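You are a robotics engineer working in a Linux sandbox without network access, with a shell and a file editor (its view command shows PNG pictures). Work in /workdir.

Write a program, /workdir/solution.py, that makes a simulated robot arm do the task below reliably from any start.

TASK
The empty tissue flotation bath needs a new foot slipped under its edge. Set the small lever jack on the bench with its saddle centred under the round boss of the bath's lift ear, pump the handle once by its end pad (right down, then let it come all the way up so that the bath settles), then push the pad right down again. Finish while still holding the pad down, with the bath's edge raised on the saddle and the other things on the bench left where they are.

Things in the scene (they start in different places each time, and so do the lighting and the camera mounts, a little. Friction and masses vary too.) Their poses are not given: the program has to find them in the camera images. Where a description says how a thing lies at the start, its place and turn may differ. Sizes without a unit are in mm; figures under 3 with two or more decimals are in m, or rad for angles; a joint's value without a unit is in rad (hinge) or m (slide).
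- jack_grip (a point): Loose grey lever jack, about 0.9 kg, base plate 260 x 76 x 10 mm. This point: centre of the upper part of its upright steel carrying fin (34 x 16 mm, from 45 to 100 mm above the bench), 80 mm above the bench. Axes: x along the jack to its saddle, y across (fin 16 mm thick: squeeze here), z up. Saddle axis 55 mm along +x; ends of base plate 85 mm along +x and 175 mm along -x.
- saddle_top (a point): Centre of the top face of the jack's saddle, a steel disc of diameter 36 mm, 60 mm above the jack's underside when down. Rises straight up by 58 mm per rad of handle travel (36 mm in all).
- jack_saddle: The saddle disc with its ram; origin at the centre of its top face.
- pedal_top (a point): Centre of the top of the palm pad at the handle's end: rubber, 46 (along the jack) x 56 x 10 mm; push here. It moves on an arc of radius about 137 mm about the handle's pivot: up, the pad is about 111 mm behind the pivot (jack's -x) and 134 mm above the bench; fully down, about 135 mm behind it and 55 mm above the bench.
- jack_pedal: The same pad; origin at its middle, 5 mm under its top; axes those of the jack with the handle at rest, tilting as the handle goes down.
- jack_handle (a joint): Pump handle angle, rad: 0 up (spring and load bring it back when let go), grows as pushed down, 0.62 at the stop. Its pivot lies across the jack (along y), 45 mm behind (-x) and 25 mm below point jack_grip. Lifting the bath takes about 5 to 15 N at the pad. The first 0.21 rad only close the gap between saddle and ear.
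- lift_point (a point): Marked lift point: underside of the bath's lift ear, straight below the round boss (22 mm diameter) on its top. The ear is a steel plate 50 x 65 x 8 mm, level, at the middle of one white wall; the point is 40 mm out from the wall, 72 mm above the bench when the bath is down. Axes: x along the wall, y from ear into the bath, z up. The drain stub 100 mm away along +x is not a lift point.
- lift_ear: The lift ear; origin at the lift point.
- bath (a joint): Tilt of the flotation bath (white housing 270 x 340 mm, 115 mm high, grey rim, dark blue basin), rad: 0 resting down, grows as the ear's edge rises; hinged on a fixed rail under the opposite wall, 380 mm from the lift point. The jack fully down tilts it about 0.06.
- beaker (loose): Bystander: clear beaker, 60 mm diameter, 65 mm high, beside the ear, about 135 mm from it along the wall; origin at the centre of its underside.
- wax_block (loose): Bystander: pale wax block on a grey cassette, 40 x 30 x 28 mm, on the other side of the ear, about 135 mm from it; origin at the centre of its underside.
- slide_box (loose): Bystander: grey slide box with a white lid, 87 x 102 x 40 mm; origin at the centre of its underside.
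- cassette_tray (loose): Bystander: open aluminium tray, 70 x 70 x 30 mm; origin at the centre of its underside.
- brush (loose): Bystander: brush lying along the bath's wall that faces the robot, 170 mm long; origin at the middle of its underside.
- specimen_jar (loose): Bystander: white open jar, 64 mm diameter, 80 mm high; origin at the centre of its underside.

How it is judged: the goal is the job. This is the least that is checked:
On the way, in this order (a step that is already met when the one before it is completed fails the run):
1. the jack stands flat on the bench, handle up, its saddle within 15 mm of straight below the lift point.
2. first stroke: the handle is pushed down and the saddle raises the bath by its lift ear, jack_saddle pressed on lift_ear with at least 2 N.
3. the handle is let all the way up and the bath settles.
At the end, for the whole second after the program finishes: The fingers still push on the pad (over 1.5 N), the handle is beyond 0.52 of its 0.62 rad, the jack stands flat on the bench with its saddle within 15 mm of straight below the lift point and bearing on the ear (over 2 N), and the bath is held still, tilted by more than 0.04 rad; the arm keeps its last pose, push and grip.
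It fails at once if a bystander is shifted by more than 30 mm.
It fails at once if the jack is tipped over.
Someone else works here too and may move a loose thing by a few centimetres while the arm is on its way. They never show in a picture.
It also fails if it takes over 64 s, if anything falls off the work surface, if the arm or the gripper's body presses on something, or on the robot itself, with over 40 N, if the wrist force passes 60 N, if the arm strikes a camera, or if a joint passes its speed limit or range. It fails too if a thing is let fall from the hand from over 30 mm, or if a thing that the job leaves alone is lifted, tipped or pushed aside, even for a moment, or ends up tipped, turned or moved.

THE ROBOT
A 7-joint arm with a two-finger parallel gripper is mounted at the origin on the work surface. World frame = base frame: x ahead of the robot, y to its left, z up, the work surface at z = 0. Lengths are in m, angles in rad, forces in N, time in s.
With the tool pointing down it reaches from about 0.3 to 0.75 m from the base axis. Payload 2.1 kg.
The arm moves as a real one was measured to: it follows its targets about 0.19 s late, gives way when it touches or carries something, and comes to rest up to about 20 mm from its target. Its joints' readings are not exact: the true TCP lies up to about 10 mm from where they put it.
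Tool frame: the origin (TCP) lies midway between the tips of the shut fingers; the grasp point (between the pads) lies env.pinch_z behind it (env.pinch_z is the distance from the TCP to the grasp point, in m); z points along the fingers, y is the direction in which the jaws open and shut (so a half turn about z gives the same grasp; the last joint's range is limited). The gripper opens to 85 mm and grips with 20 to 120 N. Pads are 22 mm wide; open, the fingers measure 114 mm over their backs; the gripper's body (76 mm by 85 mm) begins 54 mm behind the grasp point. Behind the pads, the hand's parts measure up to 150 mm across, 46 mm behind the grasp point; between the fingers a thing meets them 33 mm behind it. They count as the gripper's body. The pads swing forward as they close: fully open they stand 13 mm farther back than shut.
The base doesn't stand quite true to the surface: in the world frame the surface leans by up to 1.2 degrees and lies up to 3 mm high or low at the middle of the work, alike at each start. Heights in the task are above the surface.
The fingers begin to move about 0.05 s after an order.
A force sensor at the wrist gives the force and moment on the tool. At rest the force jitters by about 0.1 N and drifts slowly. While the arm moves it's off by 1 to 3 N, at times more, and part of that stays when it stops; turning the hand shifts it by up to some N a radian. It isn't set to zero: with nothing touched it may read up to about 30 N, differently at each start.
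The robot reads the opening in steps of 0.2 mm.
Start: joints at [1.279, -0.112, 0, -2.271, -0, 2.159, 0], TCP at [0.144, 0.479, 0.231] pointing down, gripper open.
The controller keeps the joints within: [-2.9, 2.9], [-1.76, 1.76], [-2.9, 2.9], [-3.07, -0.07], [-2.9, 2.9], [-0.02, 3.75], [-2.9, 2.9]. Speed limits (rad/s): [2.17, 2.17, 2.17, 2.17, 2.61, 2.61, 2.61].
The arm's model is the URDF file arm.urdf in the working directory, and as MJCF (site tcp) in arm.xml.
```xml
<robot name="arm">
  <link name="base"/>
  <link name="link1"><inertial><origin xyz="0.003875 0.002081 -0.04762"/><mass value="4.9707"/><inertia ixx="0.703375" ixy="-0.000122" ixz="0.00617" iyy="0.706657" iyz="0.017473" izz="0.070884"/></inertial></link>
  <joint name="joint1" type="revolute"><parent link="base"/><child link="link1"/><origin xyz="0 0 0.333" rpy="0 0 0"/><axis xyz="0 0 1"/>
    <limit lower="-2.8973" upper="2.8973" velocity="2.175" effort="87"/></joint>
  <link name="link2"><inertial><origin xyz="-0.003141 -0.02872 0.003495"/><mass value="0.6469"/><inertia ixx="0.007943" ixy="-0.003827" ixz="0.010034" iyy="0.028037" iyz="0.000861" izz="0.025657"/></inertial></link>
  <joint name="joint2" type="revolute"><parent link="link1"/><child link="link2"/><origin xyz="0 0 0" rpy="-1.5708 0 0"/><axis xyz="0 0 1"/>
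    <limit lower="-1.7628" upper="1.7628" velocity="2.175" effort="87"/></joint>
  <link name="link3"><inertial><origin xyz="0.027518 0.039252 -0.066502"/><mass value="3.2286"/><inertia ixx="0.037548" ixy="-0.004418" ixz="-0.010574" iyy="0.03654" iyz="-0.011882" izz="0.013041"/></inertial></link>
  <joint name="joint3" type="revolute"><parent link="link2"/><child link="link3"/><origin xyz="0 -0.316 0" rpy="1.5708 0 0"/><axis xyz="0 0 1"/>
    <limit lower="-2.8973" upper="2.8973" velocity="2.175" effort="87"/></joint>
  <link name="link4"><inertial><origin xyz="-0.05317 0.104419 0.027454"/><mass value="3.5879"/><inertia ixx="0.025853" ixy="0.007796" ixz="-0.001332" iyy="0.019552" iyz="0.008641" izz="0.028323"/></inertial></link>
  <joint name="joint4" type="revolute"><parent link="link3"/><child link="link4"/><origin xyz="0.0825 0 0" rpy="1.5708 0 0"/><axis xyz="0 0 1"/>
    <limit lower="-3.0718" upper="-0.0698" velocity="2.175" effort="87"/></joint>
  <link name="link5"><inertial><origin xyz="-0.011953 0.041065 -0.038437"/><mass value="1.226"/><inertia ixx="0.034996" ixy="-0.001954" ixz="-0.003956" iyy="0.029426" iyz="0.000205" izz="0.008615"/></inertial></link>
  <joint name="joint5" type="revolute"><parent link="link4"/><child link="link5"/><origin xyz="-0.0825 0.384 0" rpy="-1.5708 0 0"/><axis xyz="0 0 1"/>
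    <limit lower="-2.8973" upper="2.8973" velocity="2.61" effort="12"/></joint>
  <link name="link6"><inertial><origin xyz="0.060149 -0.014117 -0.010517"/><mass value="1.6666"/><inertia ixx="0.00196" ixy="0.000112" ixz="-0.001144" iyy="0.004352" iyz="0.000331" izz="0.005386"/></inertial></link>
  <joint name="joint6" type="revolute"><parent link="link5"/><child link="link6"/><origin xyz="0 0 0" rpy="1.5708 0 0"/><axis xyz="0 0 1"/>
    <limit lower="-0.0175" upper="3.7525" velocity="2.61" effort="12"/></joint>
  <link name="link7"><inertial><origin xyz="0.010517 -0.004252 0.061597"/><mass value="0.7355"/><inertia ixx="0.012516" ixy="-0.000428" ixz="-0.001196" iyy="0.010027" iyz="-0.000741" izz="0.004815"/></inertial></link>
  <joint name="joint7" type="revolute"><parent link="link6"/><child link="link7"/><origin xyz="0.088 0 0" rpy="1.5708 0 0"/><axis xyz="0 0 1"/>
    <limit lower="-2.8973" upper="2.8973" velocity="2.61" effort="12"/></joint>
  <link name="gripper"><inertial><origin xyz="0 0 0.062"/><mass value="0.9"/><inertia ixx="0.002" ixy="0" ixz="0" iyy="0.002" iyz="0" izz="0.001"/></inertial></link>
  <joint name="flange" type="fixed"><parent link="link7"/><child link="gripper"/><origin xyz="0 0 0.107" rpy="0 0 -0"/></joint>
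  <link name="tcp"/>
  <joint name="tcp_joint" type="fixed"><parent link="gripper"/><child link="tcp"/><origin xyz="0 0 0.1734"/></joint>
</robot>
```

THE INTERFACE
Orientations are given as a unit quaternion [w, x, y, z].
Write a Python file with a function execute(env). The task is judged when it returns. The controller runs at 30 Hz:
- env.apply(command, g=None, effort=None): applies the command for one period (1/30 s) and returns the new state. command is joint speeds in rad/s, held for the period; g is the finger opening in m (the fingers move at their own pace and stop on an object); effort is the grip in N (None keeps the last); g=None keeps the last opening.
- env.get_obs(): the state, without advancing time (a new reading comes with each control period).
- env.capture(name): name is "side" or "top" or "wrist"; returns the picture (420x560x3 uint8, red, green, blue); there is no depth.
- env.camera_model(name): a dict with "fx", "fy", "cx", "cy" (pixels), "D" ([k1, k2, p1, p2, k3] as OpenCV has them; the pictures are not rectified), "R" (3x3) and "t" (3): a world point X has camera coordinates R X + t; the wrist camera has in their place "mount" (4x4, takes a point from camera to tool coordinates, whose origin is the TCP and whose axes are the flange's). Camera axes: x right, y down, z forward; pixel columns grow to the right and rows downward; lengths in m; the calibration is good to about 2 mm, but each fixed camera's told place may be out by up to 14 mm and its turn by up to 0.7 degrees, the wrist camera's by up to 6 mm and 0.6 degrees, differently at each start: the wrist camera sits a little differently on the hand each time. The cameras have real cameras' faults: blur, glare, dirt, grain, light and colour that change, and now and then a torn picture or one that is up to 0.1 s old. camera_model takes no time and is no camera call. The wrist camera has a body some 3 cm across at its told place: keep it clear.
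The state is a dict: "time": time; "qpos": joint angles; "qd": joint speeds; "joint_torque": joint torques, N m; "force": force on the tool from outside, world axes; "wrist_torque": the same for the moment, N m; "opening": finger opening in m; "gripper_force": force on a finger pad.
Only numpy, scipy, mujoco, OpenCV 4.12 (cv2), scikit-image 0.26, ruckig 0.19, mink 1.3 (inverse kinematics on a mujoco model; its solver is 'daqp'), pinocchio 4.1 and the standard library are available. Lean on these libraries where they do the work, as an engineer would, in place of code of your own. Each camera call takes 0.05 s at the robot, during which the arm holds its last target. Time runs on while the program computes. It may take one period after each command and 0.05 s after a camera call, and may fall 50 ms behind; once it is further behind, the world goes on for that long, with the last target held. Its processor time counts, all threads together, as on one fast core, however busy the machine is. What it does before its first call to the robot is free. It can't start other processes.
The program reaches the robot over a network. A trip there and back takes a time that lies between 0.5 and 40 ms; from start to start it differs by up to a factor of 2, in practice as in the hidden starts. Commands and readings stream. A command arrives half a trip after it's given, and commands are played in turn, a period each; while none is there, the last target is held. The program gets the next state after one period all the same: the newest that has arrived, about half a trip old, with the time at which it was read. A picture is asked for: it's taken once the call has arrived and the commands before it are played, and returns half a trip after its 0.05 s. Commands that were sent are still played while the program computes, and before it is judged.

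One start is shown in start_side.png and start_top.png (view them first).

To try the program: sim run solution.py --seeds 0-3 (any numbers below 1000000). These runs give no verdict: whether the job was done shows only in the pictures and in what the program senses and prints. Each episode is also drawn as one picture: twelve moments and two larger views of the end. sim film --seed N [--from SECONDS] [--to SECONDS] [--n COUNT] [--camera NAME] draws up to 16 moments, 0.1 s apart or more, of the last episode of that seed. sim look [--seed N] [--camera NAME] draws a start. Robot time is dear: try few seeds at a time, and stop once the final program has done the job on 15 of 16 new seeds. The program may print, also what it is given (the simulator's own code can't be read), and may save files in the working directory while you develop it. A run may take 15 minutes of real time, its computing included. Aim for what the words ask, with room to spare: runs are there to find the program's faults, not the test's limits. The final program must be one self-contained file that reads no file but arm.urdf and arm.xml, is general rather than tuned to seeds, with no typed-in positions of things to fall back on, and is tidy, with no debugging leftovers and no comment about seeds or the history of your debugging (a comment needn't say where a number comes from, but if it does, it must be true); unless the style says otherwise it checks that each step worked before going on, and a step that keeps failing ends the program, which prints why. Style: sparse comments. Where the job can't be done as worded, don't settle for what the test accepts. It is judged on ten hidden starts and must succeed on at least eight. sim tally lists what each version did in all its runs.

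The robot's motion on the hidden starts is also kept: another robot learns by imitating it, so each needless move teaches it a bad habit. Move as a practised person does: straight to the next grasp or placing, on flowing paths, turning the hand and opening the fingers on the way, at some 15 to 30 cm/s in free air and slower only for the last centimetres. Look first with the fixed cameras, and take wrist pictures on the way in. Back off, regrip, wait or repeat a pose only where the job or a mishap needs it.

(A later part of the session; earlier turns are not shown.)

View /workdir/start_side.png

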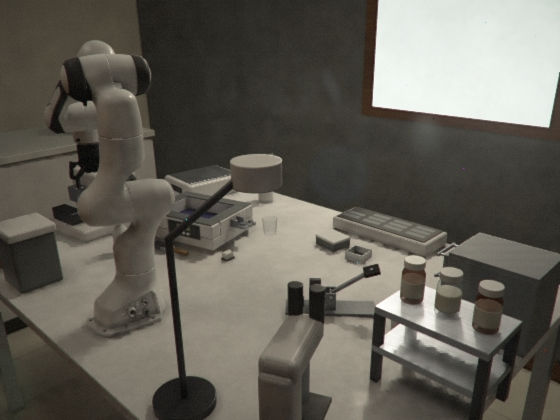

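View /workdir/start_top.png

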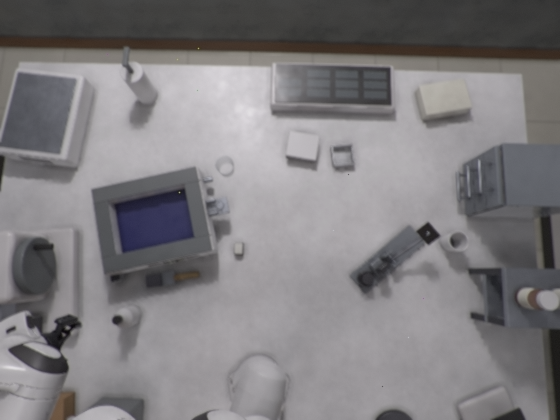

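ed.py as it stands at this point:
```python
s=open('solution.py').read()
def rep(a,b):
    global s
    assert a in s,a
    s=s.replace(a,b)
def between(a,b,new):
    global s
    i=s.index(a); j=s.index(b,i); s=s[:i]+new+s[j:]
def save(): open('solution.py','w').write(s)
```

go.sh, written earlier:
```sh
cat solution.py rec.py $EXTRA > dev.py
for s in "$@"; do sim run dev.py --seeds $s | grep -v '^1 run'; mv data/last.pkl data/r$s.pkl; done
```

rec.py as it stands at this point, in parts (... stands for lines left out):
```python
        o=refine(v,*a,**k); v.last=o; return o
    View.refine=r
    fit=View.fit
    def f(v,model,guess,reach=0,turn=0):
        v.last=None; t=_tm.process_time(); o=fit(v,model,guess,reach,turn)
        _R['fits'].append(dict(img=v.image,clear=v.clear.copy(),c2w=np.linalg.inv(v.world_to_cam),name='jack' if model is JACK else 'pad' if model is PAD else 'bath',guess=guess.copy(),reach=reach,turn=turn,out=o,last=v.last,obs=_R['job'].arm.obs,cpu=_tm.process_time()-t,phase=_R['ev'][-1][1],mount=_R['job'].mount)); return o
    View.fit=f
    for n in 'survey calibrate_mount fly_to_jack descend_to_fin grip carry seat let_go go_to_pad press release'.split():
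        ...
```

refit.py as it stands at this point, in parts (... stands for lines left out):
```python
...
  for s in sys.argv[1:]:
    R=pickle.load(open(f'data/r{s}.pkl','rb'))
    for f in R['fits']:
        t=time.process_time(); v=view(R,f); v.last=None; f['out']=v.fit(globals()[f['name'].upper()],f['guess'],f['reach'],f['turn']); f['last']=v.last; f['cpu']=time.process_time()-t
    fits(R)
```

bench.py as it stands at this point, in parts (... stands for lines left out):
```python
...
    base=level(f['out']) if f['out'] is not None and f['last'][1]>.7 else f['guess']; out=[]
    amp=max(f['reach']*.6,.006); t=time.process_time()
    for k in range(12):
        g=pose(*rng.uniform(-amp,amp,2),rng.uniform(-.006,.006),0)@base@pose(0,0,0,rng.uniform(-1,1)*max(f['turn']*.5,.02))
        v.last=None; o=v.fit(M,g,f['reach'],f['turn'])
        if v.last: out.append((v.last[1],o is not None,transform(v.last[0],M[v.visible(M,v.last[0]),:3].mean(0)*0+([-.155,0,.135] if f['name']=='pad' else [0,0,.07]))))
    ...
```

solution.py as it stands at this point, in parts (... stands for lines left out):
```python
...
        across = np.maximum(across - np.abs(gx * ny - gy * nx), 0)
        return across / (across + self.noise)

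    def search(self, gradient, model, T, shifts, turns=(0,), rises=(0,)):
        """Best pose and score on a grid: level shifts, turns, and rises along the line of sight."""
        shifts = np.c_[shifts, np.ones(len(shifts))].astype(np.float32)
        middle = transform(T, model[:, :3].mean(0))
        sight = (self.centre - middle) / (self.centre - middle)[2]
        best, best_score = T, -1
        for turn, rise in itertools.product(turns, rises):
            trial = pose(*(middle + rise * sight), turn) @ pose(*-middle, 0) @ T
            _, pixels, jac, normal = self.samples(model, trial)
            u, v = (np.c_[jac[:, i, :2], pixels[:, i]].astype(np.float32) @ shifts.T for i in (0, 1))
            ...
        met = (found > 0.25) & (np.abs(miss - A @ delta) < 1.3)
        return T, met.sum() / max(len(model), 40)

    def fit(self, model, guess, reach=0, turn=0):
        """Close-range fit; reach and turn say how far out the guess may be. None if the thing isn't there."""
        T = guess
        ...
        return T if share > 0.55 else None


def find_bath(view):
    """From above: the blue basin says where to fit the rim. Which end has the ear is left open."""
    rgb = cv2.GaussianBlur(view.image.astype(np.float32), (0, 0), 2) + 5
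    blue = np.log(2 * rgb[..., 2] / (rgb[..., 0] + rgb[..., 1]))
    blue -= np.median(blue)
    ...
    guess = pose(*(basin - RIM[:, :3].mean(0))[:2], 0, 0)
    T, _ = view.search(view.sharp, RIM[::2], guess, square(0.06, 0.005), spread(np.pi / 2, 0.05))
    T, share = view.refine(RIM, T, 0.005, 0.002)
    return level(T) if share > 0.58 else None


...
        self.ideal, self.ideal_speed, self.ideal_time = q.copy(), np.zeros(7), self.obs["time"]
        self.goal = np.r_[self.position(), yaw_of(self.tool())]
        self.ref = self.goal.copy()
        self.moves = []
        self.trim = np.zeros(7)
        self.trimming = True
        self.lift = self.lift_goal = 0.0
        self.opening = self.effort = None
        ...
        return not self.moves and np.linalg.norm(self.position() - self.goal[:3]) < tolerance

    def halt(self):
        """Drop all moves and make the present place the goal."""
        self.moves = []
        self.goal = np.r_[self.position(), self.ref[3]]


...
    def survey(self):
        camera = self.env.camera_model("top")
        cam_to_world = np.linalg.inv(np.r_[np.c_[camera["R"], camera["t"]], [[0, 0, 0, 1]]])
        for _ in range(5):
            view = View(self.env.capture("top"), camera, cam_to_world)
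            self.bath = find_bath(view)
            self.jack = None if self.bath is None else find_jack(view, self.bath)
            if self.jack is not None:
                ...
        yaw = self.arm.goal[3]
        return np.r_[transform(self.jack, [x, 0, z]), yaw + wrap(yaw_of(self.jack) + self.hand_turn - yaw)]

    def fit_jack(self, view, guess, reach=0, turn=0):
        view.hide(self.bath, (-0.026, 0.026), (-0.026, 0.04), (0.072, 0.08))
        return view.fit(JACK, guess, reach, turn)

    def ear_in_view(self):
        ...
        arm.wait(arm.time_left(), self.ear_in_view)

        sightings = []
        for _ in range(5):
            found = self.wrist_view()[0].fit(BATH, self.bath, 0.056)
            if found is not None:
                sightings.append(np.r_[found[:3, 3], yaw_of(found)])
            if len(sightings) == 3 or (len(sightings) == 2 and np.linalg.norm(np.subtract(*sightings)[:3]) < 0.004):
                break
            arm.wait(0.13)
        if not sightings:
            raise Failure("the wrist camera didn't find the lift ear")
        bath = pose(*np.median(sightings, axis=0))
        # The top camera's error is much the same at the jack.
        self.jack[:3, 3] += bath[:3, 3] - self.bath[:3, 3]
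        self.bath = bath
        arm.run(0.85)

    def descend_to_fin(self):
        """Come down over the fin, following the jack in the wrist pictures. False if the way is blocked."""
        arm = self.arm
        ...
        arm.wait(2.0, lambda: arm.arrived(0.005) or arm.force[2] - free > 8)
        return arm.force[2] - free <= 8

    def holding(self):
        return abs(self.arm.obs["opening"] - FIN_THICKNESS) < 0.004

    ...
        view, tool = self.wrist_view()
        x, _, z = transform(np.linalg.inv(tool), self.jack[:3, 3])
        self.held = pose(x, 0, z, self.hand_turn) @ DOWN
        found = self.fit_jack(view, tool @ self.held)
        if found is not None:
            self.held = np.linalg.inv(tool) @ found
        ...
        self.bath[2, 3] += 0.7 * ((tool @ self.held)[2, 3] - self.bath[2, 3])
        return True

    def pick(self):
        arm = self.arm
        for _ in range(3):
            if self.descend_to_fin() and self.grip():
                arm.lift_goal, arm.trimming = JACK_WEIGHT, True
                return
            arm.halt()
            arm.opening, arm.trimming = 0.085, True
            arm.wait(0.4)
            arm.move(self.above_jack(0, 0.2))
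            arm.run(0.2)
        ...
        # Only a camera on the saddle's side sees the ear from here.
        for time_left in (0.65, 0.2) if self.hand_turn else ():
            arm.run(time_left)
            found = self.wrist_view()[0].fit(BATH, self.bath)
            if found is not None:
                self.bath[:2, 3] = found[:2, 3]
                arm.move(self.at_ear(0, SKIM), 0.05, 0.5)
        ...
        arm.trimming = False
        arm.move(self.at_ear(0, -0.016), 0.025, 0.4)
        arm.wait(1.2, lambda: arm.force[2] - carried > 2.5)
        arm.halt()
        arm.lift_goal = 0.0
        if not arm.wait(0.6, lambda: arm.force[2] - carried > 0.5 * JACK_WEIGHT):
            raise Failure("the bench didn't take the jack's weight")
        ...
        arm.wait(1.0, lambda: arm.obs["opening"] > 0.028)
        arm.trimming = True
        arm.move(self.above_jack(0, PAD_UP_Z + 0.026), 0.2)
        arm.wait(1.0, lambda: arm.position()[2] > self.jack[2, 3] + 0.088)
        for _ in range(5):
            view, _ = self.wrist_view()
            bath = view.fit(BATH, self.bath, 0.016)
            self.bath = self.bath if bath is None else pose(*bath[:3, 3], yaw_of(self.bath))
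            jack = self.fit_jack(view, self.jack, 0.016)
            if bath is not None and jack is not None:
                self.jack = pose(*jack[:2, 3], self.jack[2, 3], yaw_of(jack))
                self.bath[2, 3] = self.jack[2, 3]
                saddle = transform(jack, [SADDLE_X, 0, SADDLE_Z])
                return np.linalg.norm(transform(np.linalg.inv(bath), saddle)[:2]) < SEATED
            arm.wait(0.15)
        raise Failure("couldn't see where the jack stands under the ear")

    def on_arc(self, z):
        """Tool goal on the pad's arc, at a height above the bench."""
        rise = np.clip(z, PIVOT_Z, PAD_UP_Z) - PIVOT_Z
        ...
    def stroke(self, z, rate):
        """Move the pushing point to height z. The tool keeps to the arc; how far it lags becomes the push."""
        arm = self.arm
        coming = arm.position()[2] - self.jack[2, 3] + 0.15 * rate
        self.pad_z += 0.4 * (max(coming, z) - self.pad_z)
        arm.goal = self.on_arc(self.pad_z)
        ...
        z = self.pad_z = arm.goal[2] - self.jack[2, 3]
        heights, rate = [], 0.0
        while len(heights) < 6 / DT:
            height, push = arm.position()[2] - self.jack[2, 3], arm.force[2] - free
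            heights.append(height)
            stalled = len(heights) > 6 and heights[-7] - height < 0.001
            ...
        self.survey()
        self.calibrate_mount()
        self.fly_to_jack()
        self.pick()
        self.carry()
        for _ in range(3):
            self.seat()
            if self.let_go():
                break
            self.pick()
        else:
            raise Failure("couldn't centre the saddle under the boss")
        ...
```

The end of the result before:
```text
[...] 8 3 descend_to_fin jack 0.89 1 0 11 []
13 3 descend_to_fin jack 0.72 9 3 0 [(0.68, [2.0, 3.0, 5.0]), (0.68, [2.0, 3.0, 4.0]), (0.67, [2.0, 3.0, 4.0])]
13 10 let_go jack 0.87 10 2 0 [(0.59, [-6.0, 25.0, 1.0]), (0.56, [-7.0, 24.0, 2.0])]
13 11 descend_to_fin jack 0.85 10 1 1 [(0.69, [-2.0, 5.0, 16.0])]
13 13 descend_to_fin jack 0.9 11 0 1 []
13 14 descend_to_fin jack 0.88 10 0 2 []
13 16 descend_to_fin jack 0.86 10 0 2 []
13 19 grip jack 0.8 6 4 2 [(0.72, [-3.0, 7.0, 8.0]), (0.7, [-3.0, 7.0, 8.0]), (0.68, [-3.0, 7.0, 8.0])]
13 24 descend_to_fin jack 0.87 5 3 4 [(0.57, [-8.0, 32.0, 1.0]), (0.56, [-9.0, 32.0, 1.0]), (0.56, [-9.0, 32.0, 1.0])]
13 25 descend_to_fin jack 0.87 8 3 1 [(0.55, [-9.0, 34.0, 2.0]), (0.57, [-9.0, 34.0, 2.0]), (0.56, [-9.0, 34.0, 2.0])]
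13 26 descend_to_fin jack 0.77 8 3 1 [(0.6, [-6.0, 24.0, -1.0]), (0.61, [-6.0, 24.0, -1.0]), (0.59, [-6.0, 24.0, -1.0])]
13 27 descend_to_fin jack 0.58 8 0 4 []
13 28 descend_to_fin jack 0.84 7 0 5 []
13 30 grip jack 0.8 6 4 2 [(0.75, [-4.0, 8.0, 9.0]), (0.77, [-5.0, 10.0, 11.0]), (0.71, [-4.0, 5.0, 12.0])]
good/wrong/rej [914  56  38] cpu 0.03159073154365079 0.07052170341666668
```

```bash
cd /workdir; python - <<'E'
from ed import *
between("    def fit(self","\n\ndef find_bath",'''    def fit(self, model, guess, reach=0, turn=0, rise=0.008):
        """Close-range fit; reach, turn and rise say how far out the guess may be. None if the thing isn't there."""
        T = guess
        if reach:
            outline = model[model[:, 6] > 0][::2] if turn else model
            T, _ = self.search(self.soft, outline, T, square(reach, 0.004), spread(turn, 0.07))
        model = model[self.visible(model, T)]
        if len(model) < 25:
            return None
        T, _ = self.search(self.soft, model, T, square(0.0075, 0.0015), spread(0.03, 0.03), spread(rise, rise))
        T = self.at_height(T, model, guess[2, 3])
        # Long parallel edges fix a thing's place along them poorly, so that direction gets its own search.
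        along = np.outer(spread(0.028, 0.0007), T[:2, 0])
        T, _ = self.search(self.sharp, model, T, along, rises=spread(rise, rise / 2))
        T, _ = self.search(self.sharp, model, T, square(0.0028, 0.0007), spread(0.015, 0.015), spread(rise / 2, rise / 4))
        T, share = self.refine(model, T, rise / 2)
        return T if share > 0.58 else None
''')
rep("    def search(self",'''    def at_height(self, T, model, z):
        """The pose moved along the line of sight to height z."""
        sight = self.centre - transform(T, model[:, :3].mean(0))
        return pose(*(sight * (z - T[2, 3]) / sight[2]), 0) @ T

    def search(self''')
rep("""        middle = transform(T, model[:, :3].mean(0))
        sight = (self.centre - middle) / (self.centre - middle)[2]
""","""        middle = transform(T, model[:, :3].mean(0))
""")
rep("trial = pose(*(middle + rise * sight), turn) @ pose(*-middle, 0) @ T","trial = self.at_height(pose(*middle, turn) @ pose(*-middle, 0) @ T, model, T[2, 3] + rise)")
rep("    return level(T) if share > 0.58 else None","    return pose(*T[:2, 3], 0, yaw_of(T)) if share > 0.58 else None")
rep("""    def fit_jack(self, view, guess, reach=0, turn=0):""","""    def fit_jack(self, view, guess, *leeway):""")
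rep("view.fit(JACK, guess, reach, turn)","view.fit(JACK, guess, *leeway)")
rep("""            found = self.wrist_view()[0].fit(BATH, self.bath, 0.056)
            if found is not None:
                sightings.append(np.r_[found[:3, 3], yaw_of(found)])
            if len(sightings) == 3 or (len(sightings) == 2 and np.linalg.norm(np.subtract(*sightings)[:3]) < 0.004):
""","""            view, _ = self.wrist_view()
            found = view.fit(BATH, self.bath, 0.056)
            if found is not None:
                # Blur upsets the range more than the direction.
                sightings.append(np.r_[view.at_height(found, EAR, 0)[:2, 3], found[2, 3], yaw_of(found)])
            if len(sightings) == 3 or (len(sightings) == 2 and np.linalg.norm(np.subtract(*sightings)[:2]) < 0.003):
""")
rep("self.jack[:3, 3] += bath[:3, 3] - self.bath[:3, 3]","self.jack[:2, 3] += bath[:2, 3] - self.bath[:2, 3]")
between("    def descend_to_fin","    def holding",'''    def descend_to_fin(self, reach, turn):
        """Come down over the fin, following the jack in the wrist pictures. False if the way is blocked."""
        arm = self.arm
        hover, committed = 0.105, False
        arm.move(self.above_jack(0, hover), 0.17, 0.5)
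        for _ in range(10):
            arm.wait(0.3)
            if committed:
                arm.wait(1.0, lambda: arm.ref[2] - arm.goal[2] < 0.02)
                arm.move(self.above_jack(0, GRIP_HEIGHT - self.env.pinch_z), 0.10, 0.4)
                arm.wait(1.0, lambda: self.height() < 0.125)
            found = self.fit_jack(self.wrist_view()[0], self.jack, reach, turn)
            steady = found is not None and np.linalg.norm((found - self.jack)[:2, 3]) < 0.007
            if found is not None:
                self.jack = level(found)
            if committed and steady:
                break
            if committed:
                arm.halt()
            arm.move(self.above_jack(0, hover), 0.15, 0.6)
            committed = found is not None and np.linalg.norm((arm.goal - arm.ref)[:2]) < 0.03 and (
                steady or self.height() > 0.18)
        else:
            raise Failure("the wrist camera didn't get a steady fix on the jack")
        arm.opening = 0.05
        free = arm.force[2]
        arm.move(self.above_jack(0, GRIP_HEIGHT - self.env.pinch_z), 0.05, 0.6)
        arm.wait(2.0, lambda: arm.arrived(0.005) or arm.force[2] - free > 8)
        return arm.force[2] - free <= 8

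    def height(self):
        """Of the TCP above the bench under the jack."""
        return self.arm.position()[2] - self.jack[2, 3]

''')
rep("""        self.moves = []
        self.goal = np.r_[self.position(), self.ref[3]]
""","""        self.moves = []
        self.goal = self.ref.copy()
""")
rep("Drop all moves and make the present place the goal.","Drop what is left of all moves.")
rep("""        arm.halt()
        arm.lift_goal = 0.0
""","""        arm.halt()
        arm.lift_goal, arm.goal[2] = 0.0, arm.position()[2]
""")
rep("found = self.fit_jack(view, tool @ self.held)","found = self.fit_jack(view, tool @ self.held, 0, 0, 0.004)")
rep("def pick(self):","def pick(self, reach, turn):"); rep("self.descend_to_fin() and","self.descend_to_fin(reach, turn) and")
rep("        self.pick()\n        self.carry()","        self.pick(0.072, 0.35)\n        self.carry()"); rep("            self.pick()\n","            self.pick(0.012, 0)\n")
rep("fit(BATH, self.bath)\n","fit(BATH, self.bath, 0.012, rise=0.003)\n")
rep("arm.position()[2] > self.jack[2, 3] + 0.088","self.height() > 0.088")
rep("arm.position()[2] - self.jack[2, 3] + 0.15","self.height() + 0.15"); rep("height, push = arm.position()[2] - self.jack[2, 3],","height, push = self.height(),")
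between("        for _ in range(5):\n            view, _ = self.wrist_view()\n            bath =","    def on_arc",'''        misses = 0
        for _ in range(6):
            view, _ = self.wrist_view()
            bath = view.fit(BATH, self.bath, 0.016)
            if bath is not None:
                self.bath = pose(*bath[:2, 3], self.jack[2, 3], yaw_of(bath))
                jack = self.fit_jack(view, pose(*self.jack[:2, 3], bath[2, 3], yaw_of(self.jack)), 0, 0, 0.004)
                if jack is not None:
                    saddle = transform(np.linalg.inv(bath) @ jack, [SADDLE_X, 0, SADDLE_Z])
                    centred = np.linalg.norm(saddle[:2]) < SEATED
                    misses += 1
                    # A miss is believed only the second time.
                    if centred or misses == 2:
                        self.jack = pose(*jack[:2, 3], self.jack[2, 3], yaw_of(jack))
                        return centred
            arm.wait(0.15)
        raise Failure("couldn't see where the jack stands under the ear")

''')
save()
s=open('rec.py').read().replace("reach=0,turn=0):","reach=0,turn=0,rise=.008):").replace("fit(v,model,guess,reach,turn)","fit(v,model,guess,reach,turn,rise)").replace("turn=turn,","turn=turn,rise=rise,"); open('rec.py','w').write(s)
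s=open('bench.py').read().replace("f['reach'],f['turn'])","f['reach'],f['turn'],f.get('rise',.008))").replace("rng.uniform(-.006,.006)","rng.uniform(-.7,.7)*f.get('rise',.008)"); open('bench.py','w').write(s)
s=open('refit.py').read().replace("f['reach'],f['turn'])","f['reach'],f['turn'],f.get('rise',.008))"); open('refit.py','w').write(s)
E
export OMP_NUM_THREADS=1 OPENBLAS_NUM_THREADS=1; python bench.py 12 0 3 8 13 | cut -c1-150; bash go.sh 1 9 14 5;  for s in 1 9 14 5; do echo $s; python show.py $s; done; python show.py 9 >/dev/null
```

View /workdir/pics/a.png

View /workdir/pics/b.png

```text
12 6 grip jack 0.76 11 1 0 [(0.62, [0.0, 4.0, 3.0])]
12 7 seat bath 0.75 9 3 0 [(0.72, [-6.0, 1.0, -16.0]), (0.62, [-5.0, 1.0, -12.0]), (0.72, [-6.0, 1.0, -16.0])]
0 3 descend_to_fin jack 0.78 10 2 0 [(0.72, [1.0, 4.0, 6.0]), (0.72, [1.0, 4.0, 5.0])]
0 7 seat bath 0.97 11 1 0 [(0.78, [-4.0, -1.0, -12.0])]
3 0 fly_to_jack bath 0.76 3 9 0 [(0.75, [-4.0, 1.0, 5.0]), (0.74, [-4.0, 1.0, 5.0]), (0.75, [-4.0, 1.0, 5.0])]
3 10 let_go jack 0.83 8 1 3 [(0.61, [-3.0, 20.0, -2.0])]
8 0 fly_to_jack bath 0.85 11 0 1 []
8 1 fly_to_jack bath 0.82 11 1 0 [(0.78, [-7.0, 2.0, 10.0])]
8 2 fly_to_jack bath 0.85 11 1 0 [(0.8, [-4.0, 0.0, 7.0])]
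8 3 descend_to_fin jack 0.89 1 0 11 []
8 9 seat bath 0.84 11 0 1 []
13 1 fly_to_jack bath 0.77 9 3 0 [(0.75, [-4.0, -0.0, 6.0]), (0.71, [-3.0, -0.0, 5.0]), (0.73, [-4.0, -0.0, 6.0])]
13 3 descend_to_fin jack 0.72 5 7 0 [(0.7, [-0.0, -3.0, -8.0]), (0.71, [-1.0, -3.0, -7.0]), (0.7, [-0.0, -3.0, -8.0])]
13 10 let_go jack 0.86 9 2 1 [(0.61, [-3.0, 9.0, 16.0]), (0.58, [-6.0, 24.0, 1.0])]
13 11 descend_to_fin jack 0.86 11 0 1 []
13 13 descend_to_fin jack 0.9 11 0 1 []
13 14 descend_to_fin jack 0.88 10 0 2 []
13 16 descend_to_fin jack 0.87 9 0 3 []
13 19 grip jack 0.75 5 5 2 [(0.65, [-2.0, 5.0, 5.0]), (0.68, [-2.0, 5.0, 5.0]), (0.68, [-2.0, 5.0, 5.0])]
13 24 descend_to_fin jack 0.86 6 0 6 []
13 25 descend_to_fin jack 0.9 9 0 3 []
13 26 descend_to_fin jack 0.77 7 3 2 [(0.59, [-6.0, 24.0, -1.0]), (0.61, [-6.0, 24.0, -1.0]), (0.59, [-6.0, 24.0, -1.0])]
13 27 descend_to_fin jack 0.58 1 0 11 []
13 28 descend_to_fin jack 0.84 7 0 5 []
13 30 grip jack 0.78 8 1 3 [(0.67, [-4.0, 6.0, 12.0])]
good/wrong/rej [912  40  56] cpu 0.03234238899603175 0.06670011833333334
seed 1: ran (20.52 s, 0.23 s of it while the program computed)
  peaks (forces smoothed over 0.04 s; joint_speed as a share of its limit): {'wrist_N': 16.67, 'joint_speed': 0.45}
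  printed:
    B survey@0.0 calibr@0.0 fly_to@0.0 descen@3.5 grip@5.6 carry@6.0 seat@8.5 let_go@10.5 go_to_@11.4 press@12.3 releas@14.3 press@15.8 mis [array([ 0.9, -3.3,  0. ])]
seed 1 drawn, picture: /workdir/pics/film_24_1.png
seed 9: ran (22.22 s, 0.08 s of it while the program computed)
  peaks (forces smoothed over 0.04 s; joint_speed as a share of its limit): {'wrist_N': 14.84, 'joint_speed': 0.41}; upsets: ['jack was moved 22 mm at 4.4 s']
  printed:
    B survey@0.0 calibr@0.0 fly_to@0.0 descen@3.4 grip@6.4 carry@6.8 seat@9.5 let_go@11.8 go_to_@12.7 press@13.6 releas@15.7 press@17.3 mis [array([ 1.6, -1.9,  0. ])]
seed 9 drawn, picture: /workdir/pics/film_25_9.png
seed 14: ran (21.03 s, 0.24 s of it while the program computed)
  peaks (forces smoothed over 0.04 s; joint_speed as a share of its limit): {'wrist_N': 14.68, 'joint_speed': 0.49}
  printed:
    B survey@0.0 calibr@0.0 fly_to@0.0 descen@3.1 grip@5.4 carry@5.8 seat@8.6 let_go@10.8 go_to_@11.7 press@12.6 releas@14.7 press@16.2 mis [array([-5. , -2.9,  0. ])]
seed 14 drawn, picture: /workdir/pics/film_26_14.png
seed 5: ran (22.27 s, 0.07 s of it while the program computed)
  peaks (forces smoothed over 0.04 s; joint_speed as a share of its limit): {'wrist_N': 13.65, 'joint_speed': 0.69}
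  printed:
    A survey@0.0 calibr@0.0 fly_to@0.0 descen@3.6 grip@5.7 carry@6.1 seat@9.1 let_go@12.0 go_to_@12.9 press@13.8 releas@15.9 press@17.4 mis [array([-0. ,  0.3,  0. ])]
seed 5 drawn, picture: /workdir/pics/film_27_5.png
1
1.45 fly_to_j bath tcp [253.  321.  232.5] v0.28 guess [439.6 108.7   0. ] -> REJ 4ms
1.66 fly_to_j bath tcp [276.8 282.5 232.8] v0.18 guess [439.6 108.7   0. ] -> [387.4 158.5 -10.2] [ -0.2   0.  -12.7] 0.21 REJ 28ms
1.87 fly_to_j bath tcp [295.5 252.6 233. ] v0.18 guess [439.6 108.7   0. ] -> [421.6 145.1 -12.5] [  0.1  -0.1 -15.1] 0.30 REJ 29ms
2.08 fly_to_j bath tcp [316.3 221.5 233.7] v0.19 guess [439.6 108.7   0. ] -> [449.8  85.8   4. ] [ -0.8  -0.3 -15.2] 0.80  31ms
2.28 fly_to_j bath tcp [337.2 189.7 234.4] v0.19 guess [439.6 108.7   0. ] -> [449.9  85.    3.4] [ -0.8  -0.5 -15.2] 0.82  26ms
3.83 descend_ jack tcp [ 537.4 -167.6  244. ] v0.30 guess [ 592.3 -281.6    0. ] -> [ 585.3 -286.8    0.2] [ -0.4  -1.  -23.3] 0.84  52ms
4.20 descend_ jack tcp [ 573.  -243.9  210.4] v0.26 guess [ 585.3 -286.8    0.2] -> [ 584.4 -287.3    2.5] [ -0.7  -0.6 -23.4] 0.79  48ms
4.91 descend_ jack tcp [ 587.5 -288.7  113.1] v0.12 guess [ 584.4 -287.3    2.5] -> [ 584.9 -287.3    0.6] [ -0.4  -0.5 -23.6] 0.79  68ms
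6.04 grip     jack tcp [ 587.2 -288.3   59. ] v0.00 guess [ 584.8 -287.4    0.6] -> [ 587.3 -289.3   -1.4] [ -0.3   0.3 -23.3] 0.73  21ms
11.38 let_go   bath tcp [440.5  28.1 106.5] v0.22 guess [452.8  84.3   0.1] -> [449.8  85.6  -5.3] [  0.1  -0.  -15.2] 0.90  12ms
11.38 let_go   jack tcp [440.5  28.1 106.5] v0.22 guess [436.5  31.8  -5.3] -> [435.6  29.   -4.4] [-0.6 -0.5 75.1] 0.80  16ms
15.79 release  pad tcp [ 397.7 -124.1  149.2] v0.01 guess [435.6  29.   -1.8] -> [429.9  20.8   3.8] [-0.1 -0.3 77.7] 0.81  12ms
9
2.23 fly_to_j bath tcp [453.8 177.6 237.3] v0.28 guess [537.4 112.    0. ] -> [526.2 102.4  -0.8] [-0.2 -0.5 18.2] 0.70  31ms
2.43 fly_to_j bath tcp [474.7 137.  237.8] v0.18 guess [537.4 112.    0. ] -> [524.9 101.6  -2. ] [-0.1 -0.3 17.7] 0.84  28ms
3.74 descend_ jack tcp [ 542.3 -194.1  244.2] v0.29 guess [ 520.3 -298.8   -0.1] -> [ 513.9 -301.2    5.8] [-0.3  0.5 -3.9] 0.75  52ms
4.12 descend_ jack tcp [ 532.8 -273.2  212. ] v0.24 guess [ 513.9 -301.2    5.8] -> [ 513.3 -305.     1. ] [-0.7  0.  -4. ] 0.84  72ms
4.80 descend_ jack tcp [ 517.5 -305.8  113.3] v0.12 guess [ 513.3 -305.     1. ] -> [ 495.5 -313.5   -1.1] [-0.5 -0.2 -4.3] 0.79  60ms
5.17 descend_ jack tcp [ 514.1 -307.6  102.4] v0.04 guess [ 495.5 -313.5   -1.1] -> [ 496.7 -312.7   -1.6] [-0.5 -0.2 -4.2] 0.72  76ms
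5.56 descend_ jack tcp [ 500.5 -316.   101.5] v0.01 guess [ 496.7 -312.7   -1.6] -> [ 495.8 -313.3   -2.6] [-0.5 -0.2 -4.3] 0.71  72ms
6.83 grip     jack tcp [ 497.1 -313.7   56.8] v0.00 guess [ 495.9 -312.2   -2.6] -> [ 496.9 -312.5   -1.2] [-0.6  0.6 -4. ] 0.63  24ms
12.65 let_go   bath tcp [545.7  47.7 109.8] v0.23 guess [524.8 102.   -1.2] -> [522.9 104.6  -5.4] [ 0.1 -0.  17.3] 0.79  20ms
12.65 let_go   jack tcp [545.7  47.7 109.8] v0.23 guess [543.1  50.9  -5.4] -> [542.6  51.2  -1. ] [ -0.4   1.  108.8] 0.68  27ms
17.29 release  pad tcp [597.2 -98.7 151. ] v0.00 guess [542.6  51.2   0.9] -> [543.4  43.   -2.8] [ -0.2  -0.  110.2] 0.84  12ms
14
2.75 fly_to_j bath tcp [471.9   2.9 242.3] v0.28 guess [519.7  27.1   0. ] -> [520.7   6.5  -9.7] [-0.2 -0.8 19. ] 0.71  16ms
2.96 fly_to_j bath tcp [491.2 -36.7 242.1] v0.17 guess [519.7  27.1   0. ] -> [521.    8.3  -8.4] [-0.1  0.4 18.5] 0.79  16ms
3.51 descend_ jack tcp [ 540.9 -151.1  244.5] v0.30 guess [ 565.9 -260.5    0.5] -> [ 563.1 -262.4    6.9] [ -0.3  -0.2 -14.8] 0.75  36ms
3.88 descend_ jack tcp [ 564.5 -226.1  212.6] v0.23 guess [ 563.1 -262.4    6.9] -> [ 563.  -262.1    5.3] [ -0.2   0.3 -14.6] 0.86  79ms
4.64 descend_ jack tcp [ 566.9 -261.9  117.2] v0.12 guess [ 563.  -262.1    5.3] -> [ 566.4 -263.3   -1.8] [ -0.7   0.5 -14.7] 0.80  68ms
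5.82 grip     jack tcp [ 569.  -263.3   55.6] v0.00 guess [ 566.6 -262.6   -1.8] -> [ 565.9 -263.    -2.6] [ -0.5   0.3 -14.7] 0.85  12ms
11.70 let_go   bath tcp [537.  -46.4 109.9] v0.22 guess [516.4   6.5  -4.5] -> [521.    8.9  -3.7] [-0.  -0.1 18.8] 0.85  12ms
11.70 let_go   jack tcp [537.  -46.4 109.9] v0.22 guess [535.3 -45.2  -3.7] -> [535.4 -47.4  -0.9] [ -0.5   0.6 109.3] 0.79  16ms
16.24 release  pad tcp [ 592.1 -196.8  149.1] v0.00 guess [535.4 -47.4  -1.8] -> [537.1 -53.5  -3.4] [  0.   -0.  109.9] 0.87  20ms
5
2.02 fly_to_j bath tcp [413.4 214.2 235.3] v0.28 guess [524.   87.6   0. ] -> [529.8  86.    4.1] [ 0.3 -0.2  7.9] 0.73  32ms
2.23 fly_to_j bath tcp [436.6 174.9 236.2] v0.18 guess [524.   87.6   0. ] -> [530.3  84.3   0.7] [-0.1 -0.   8.1] 0.79  16ms
3.93 descend_ jack tcp [ 510.  -265.8  244.4] v0.29 guess [ 496.1 -367.8   -0.5] -> [ 488.9 -377.6   -0.5] [   0.5   -0.9 -118.3] 0.88  32ms
4.31 descend_ jack tcp [ 498.5 -344.6  211.7] v0.27 guess [ 488.9 -377.6   -0.5] -> [ 487.9 -376.8   -1.3] [   0.3   -0.4 -118.2] 0.87  60ms
4.99 descend_ jack tcp [ 488.8 -380.8  110.6] v0.12 guess [ 487.9 -376.8   -1.3] -> [ 487.9 -376.    -3.8] [   0.2   -0.2 -118.2] 0.88  64ms
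6.11 grip     jack tcp [ 491.  -377.5   54.6] v0.00 guess [ 487.3 -375.7   -3.8] -> [ 488.  -375.1   -2.9] [  -0.3    0.  -117.3] 0.84  24ms
9.88 seat     bath tcp [550.6 -13.6  60.3] v0.10 guess [531.6  84.7  -1.3] -> [526.7  85.5  -4.2] [-0.2  0.   7.4] 1.00  12ms
10.43 seat     bath tcp [540.2  26.   60.3] v0.07 guess [526.7  85.5  -1.3] -> [527.4  84.8  -2.3] [-0.3 -0.2  8.3] 0.83  12ms
12.87 let_go   bath tcp [537.4  32.5 103.9] v0.21 guess [527.4  84.8  -1.3] -> [527.7  85.   -5.5] [ 0.1 -0.3  7.7] 0.89  20ms
12.87 let_go   jack tcp [537.4  32.5 103.9] v0.21 guess [535.8  31.8  -5.5] -> [535.3  30.9  -4.3] [-0.4  0.7 97.9] 0.89  38ms
17.44 release  pad tcp [ 560.  -126.8  149.9] v0.00 guess [535.3  30.9  -0.1] -> [534.3  26.3  -5.6] [ 0.  0. 99.] 1.00  8ms
```

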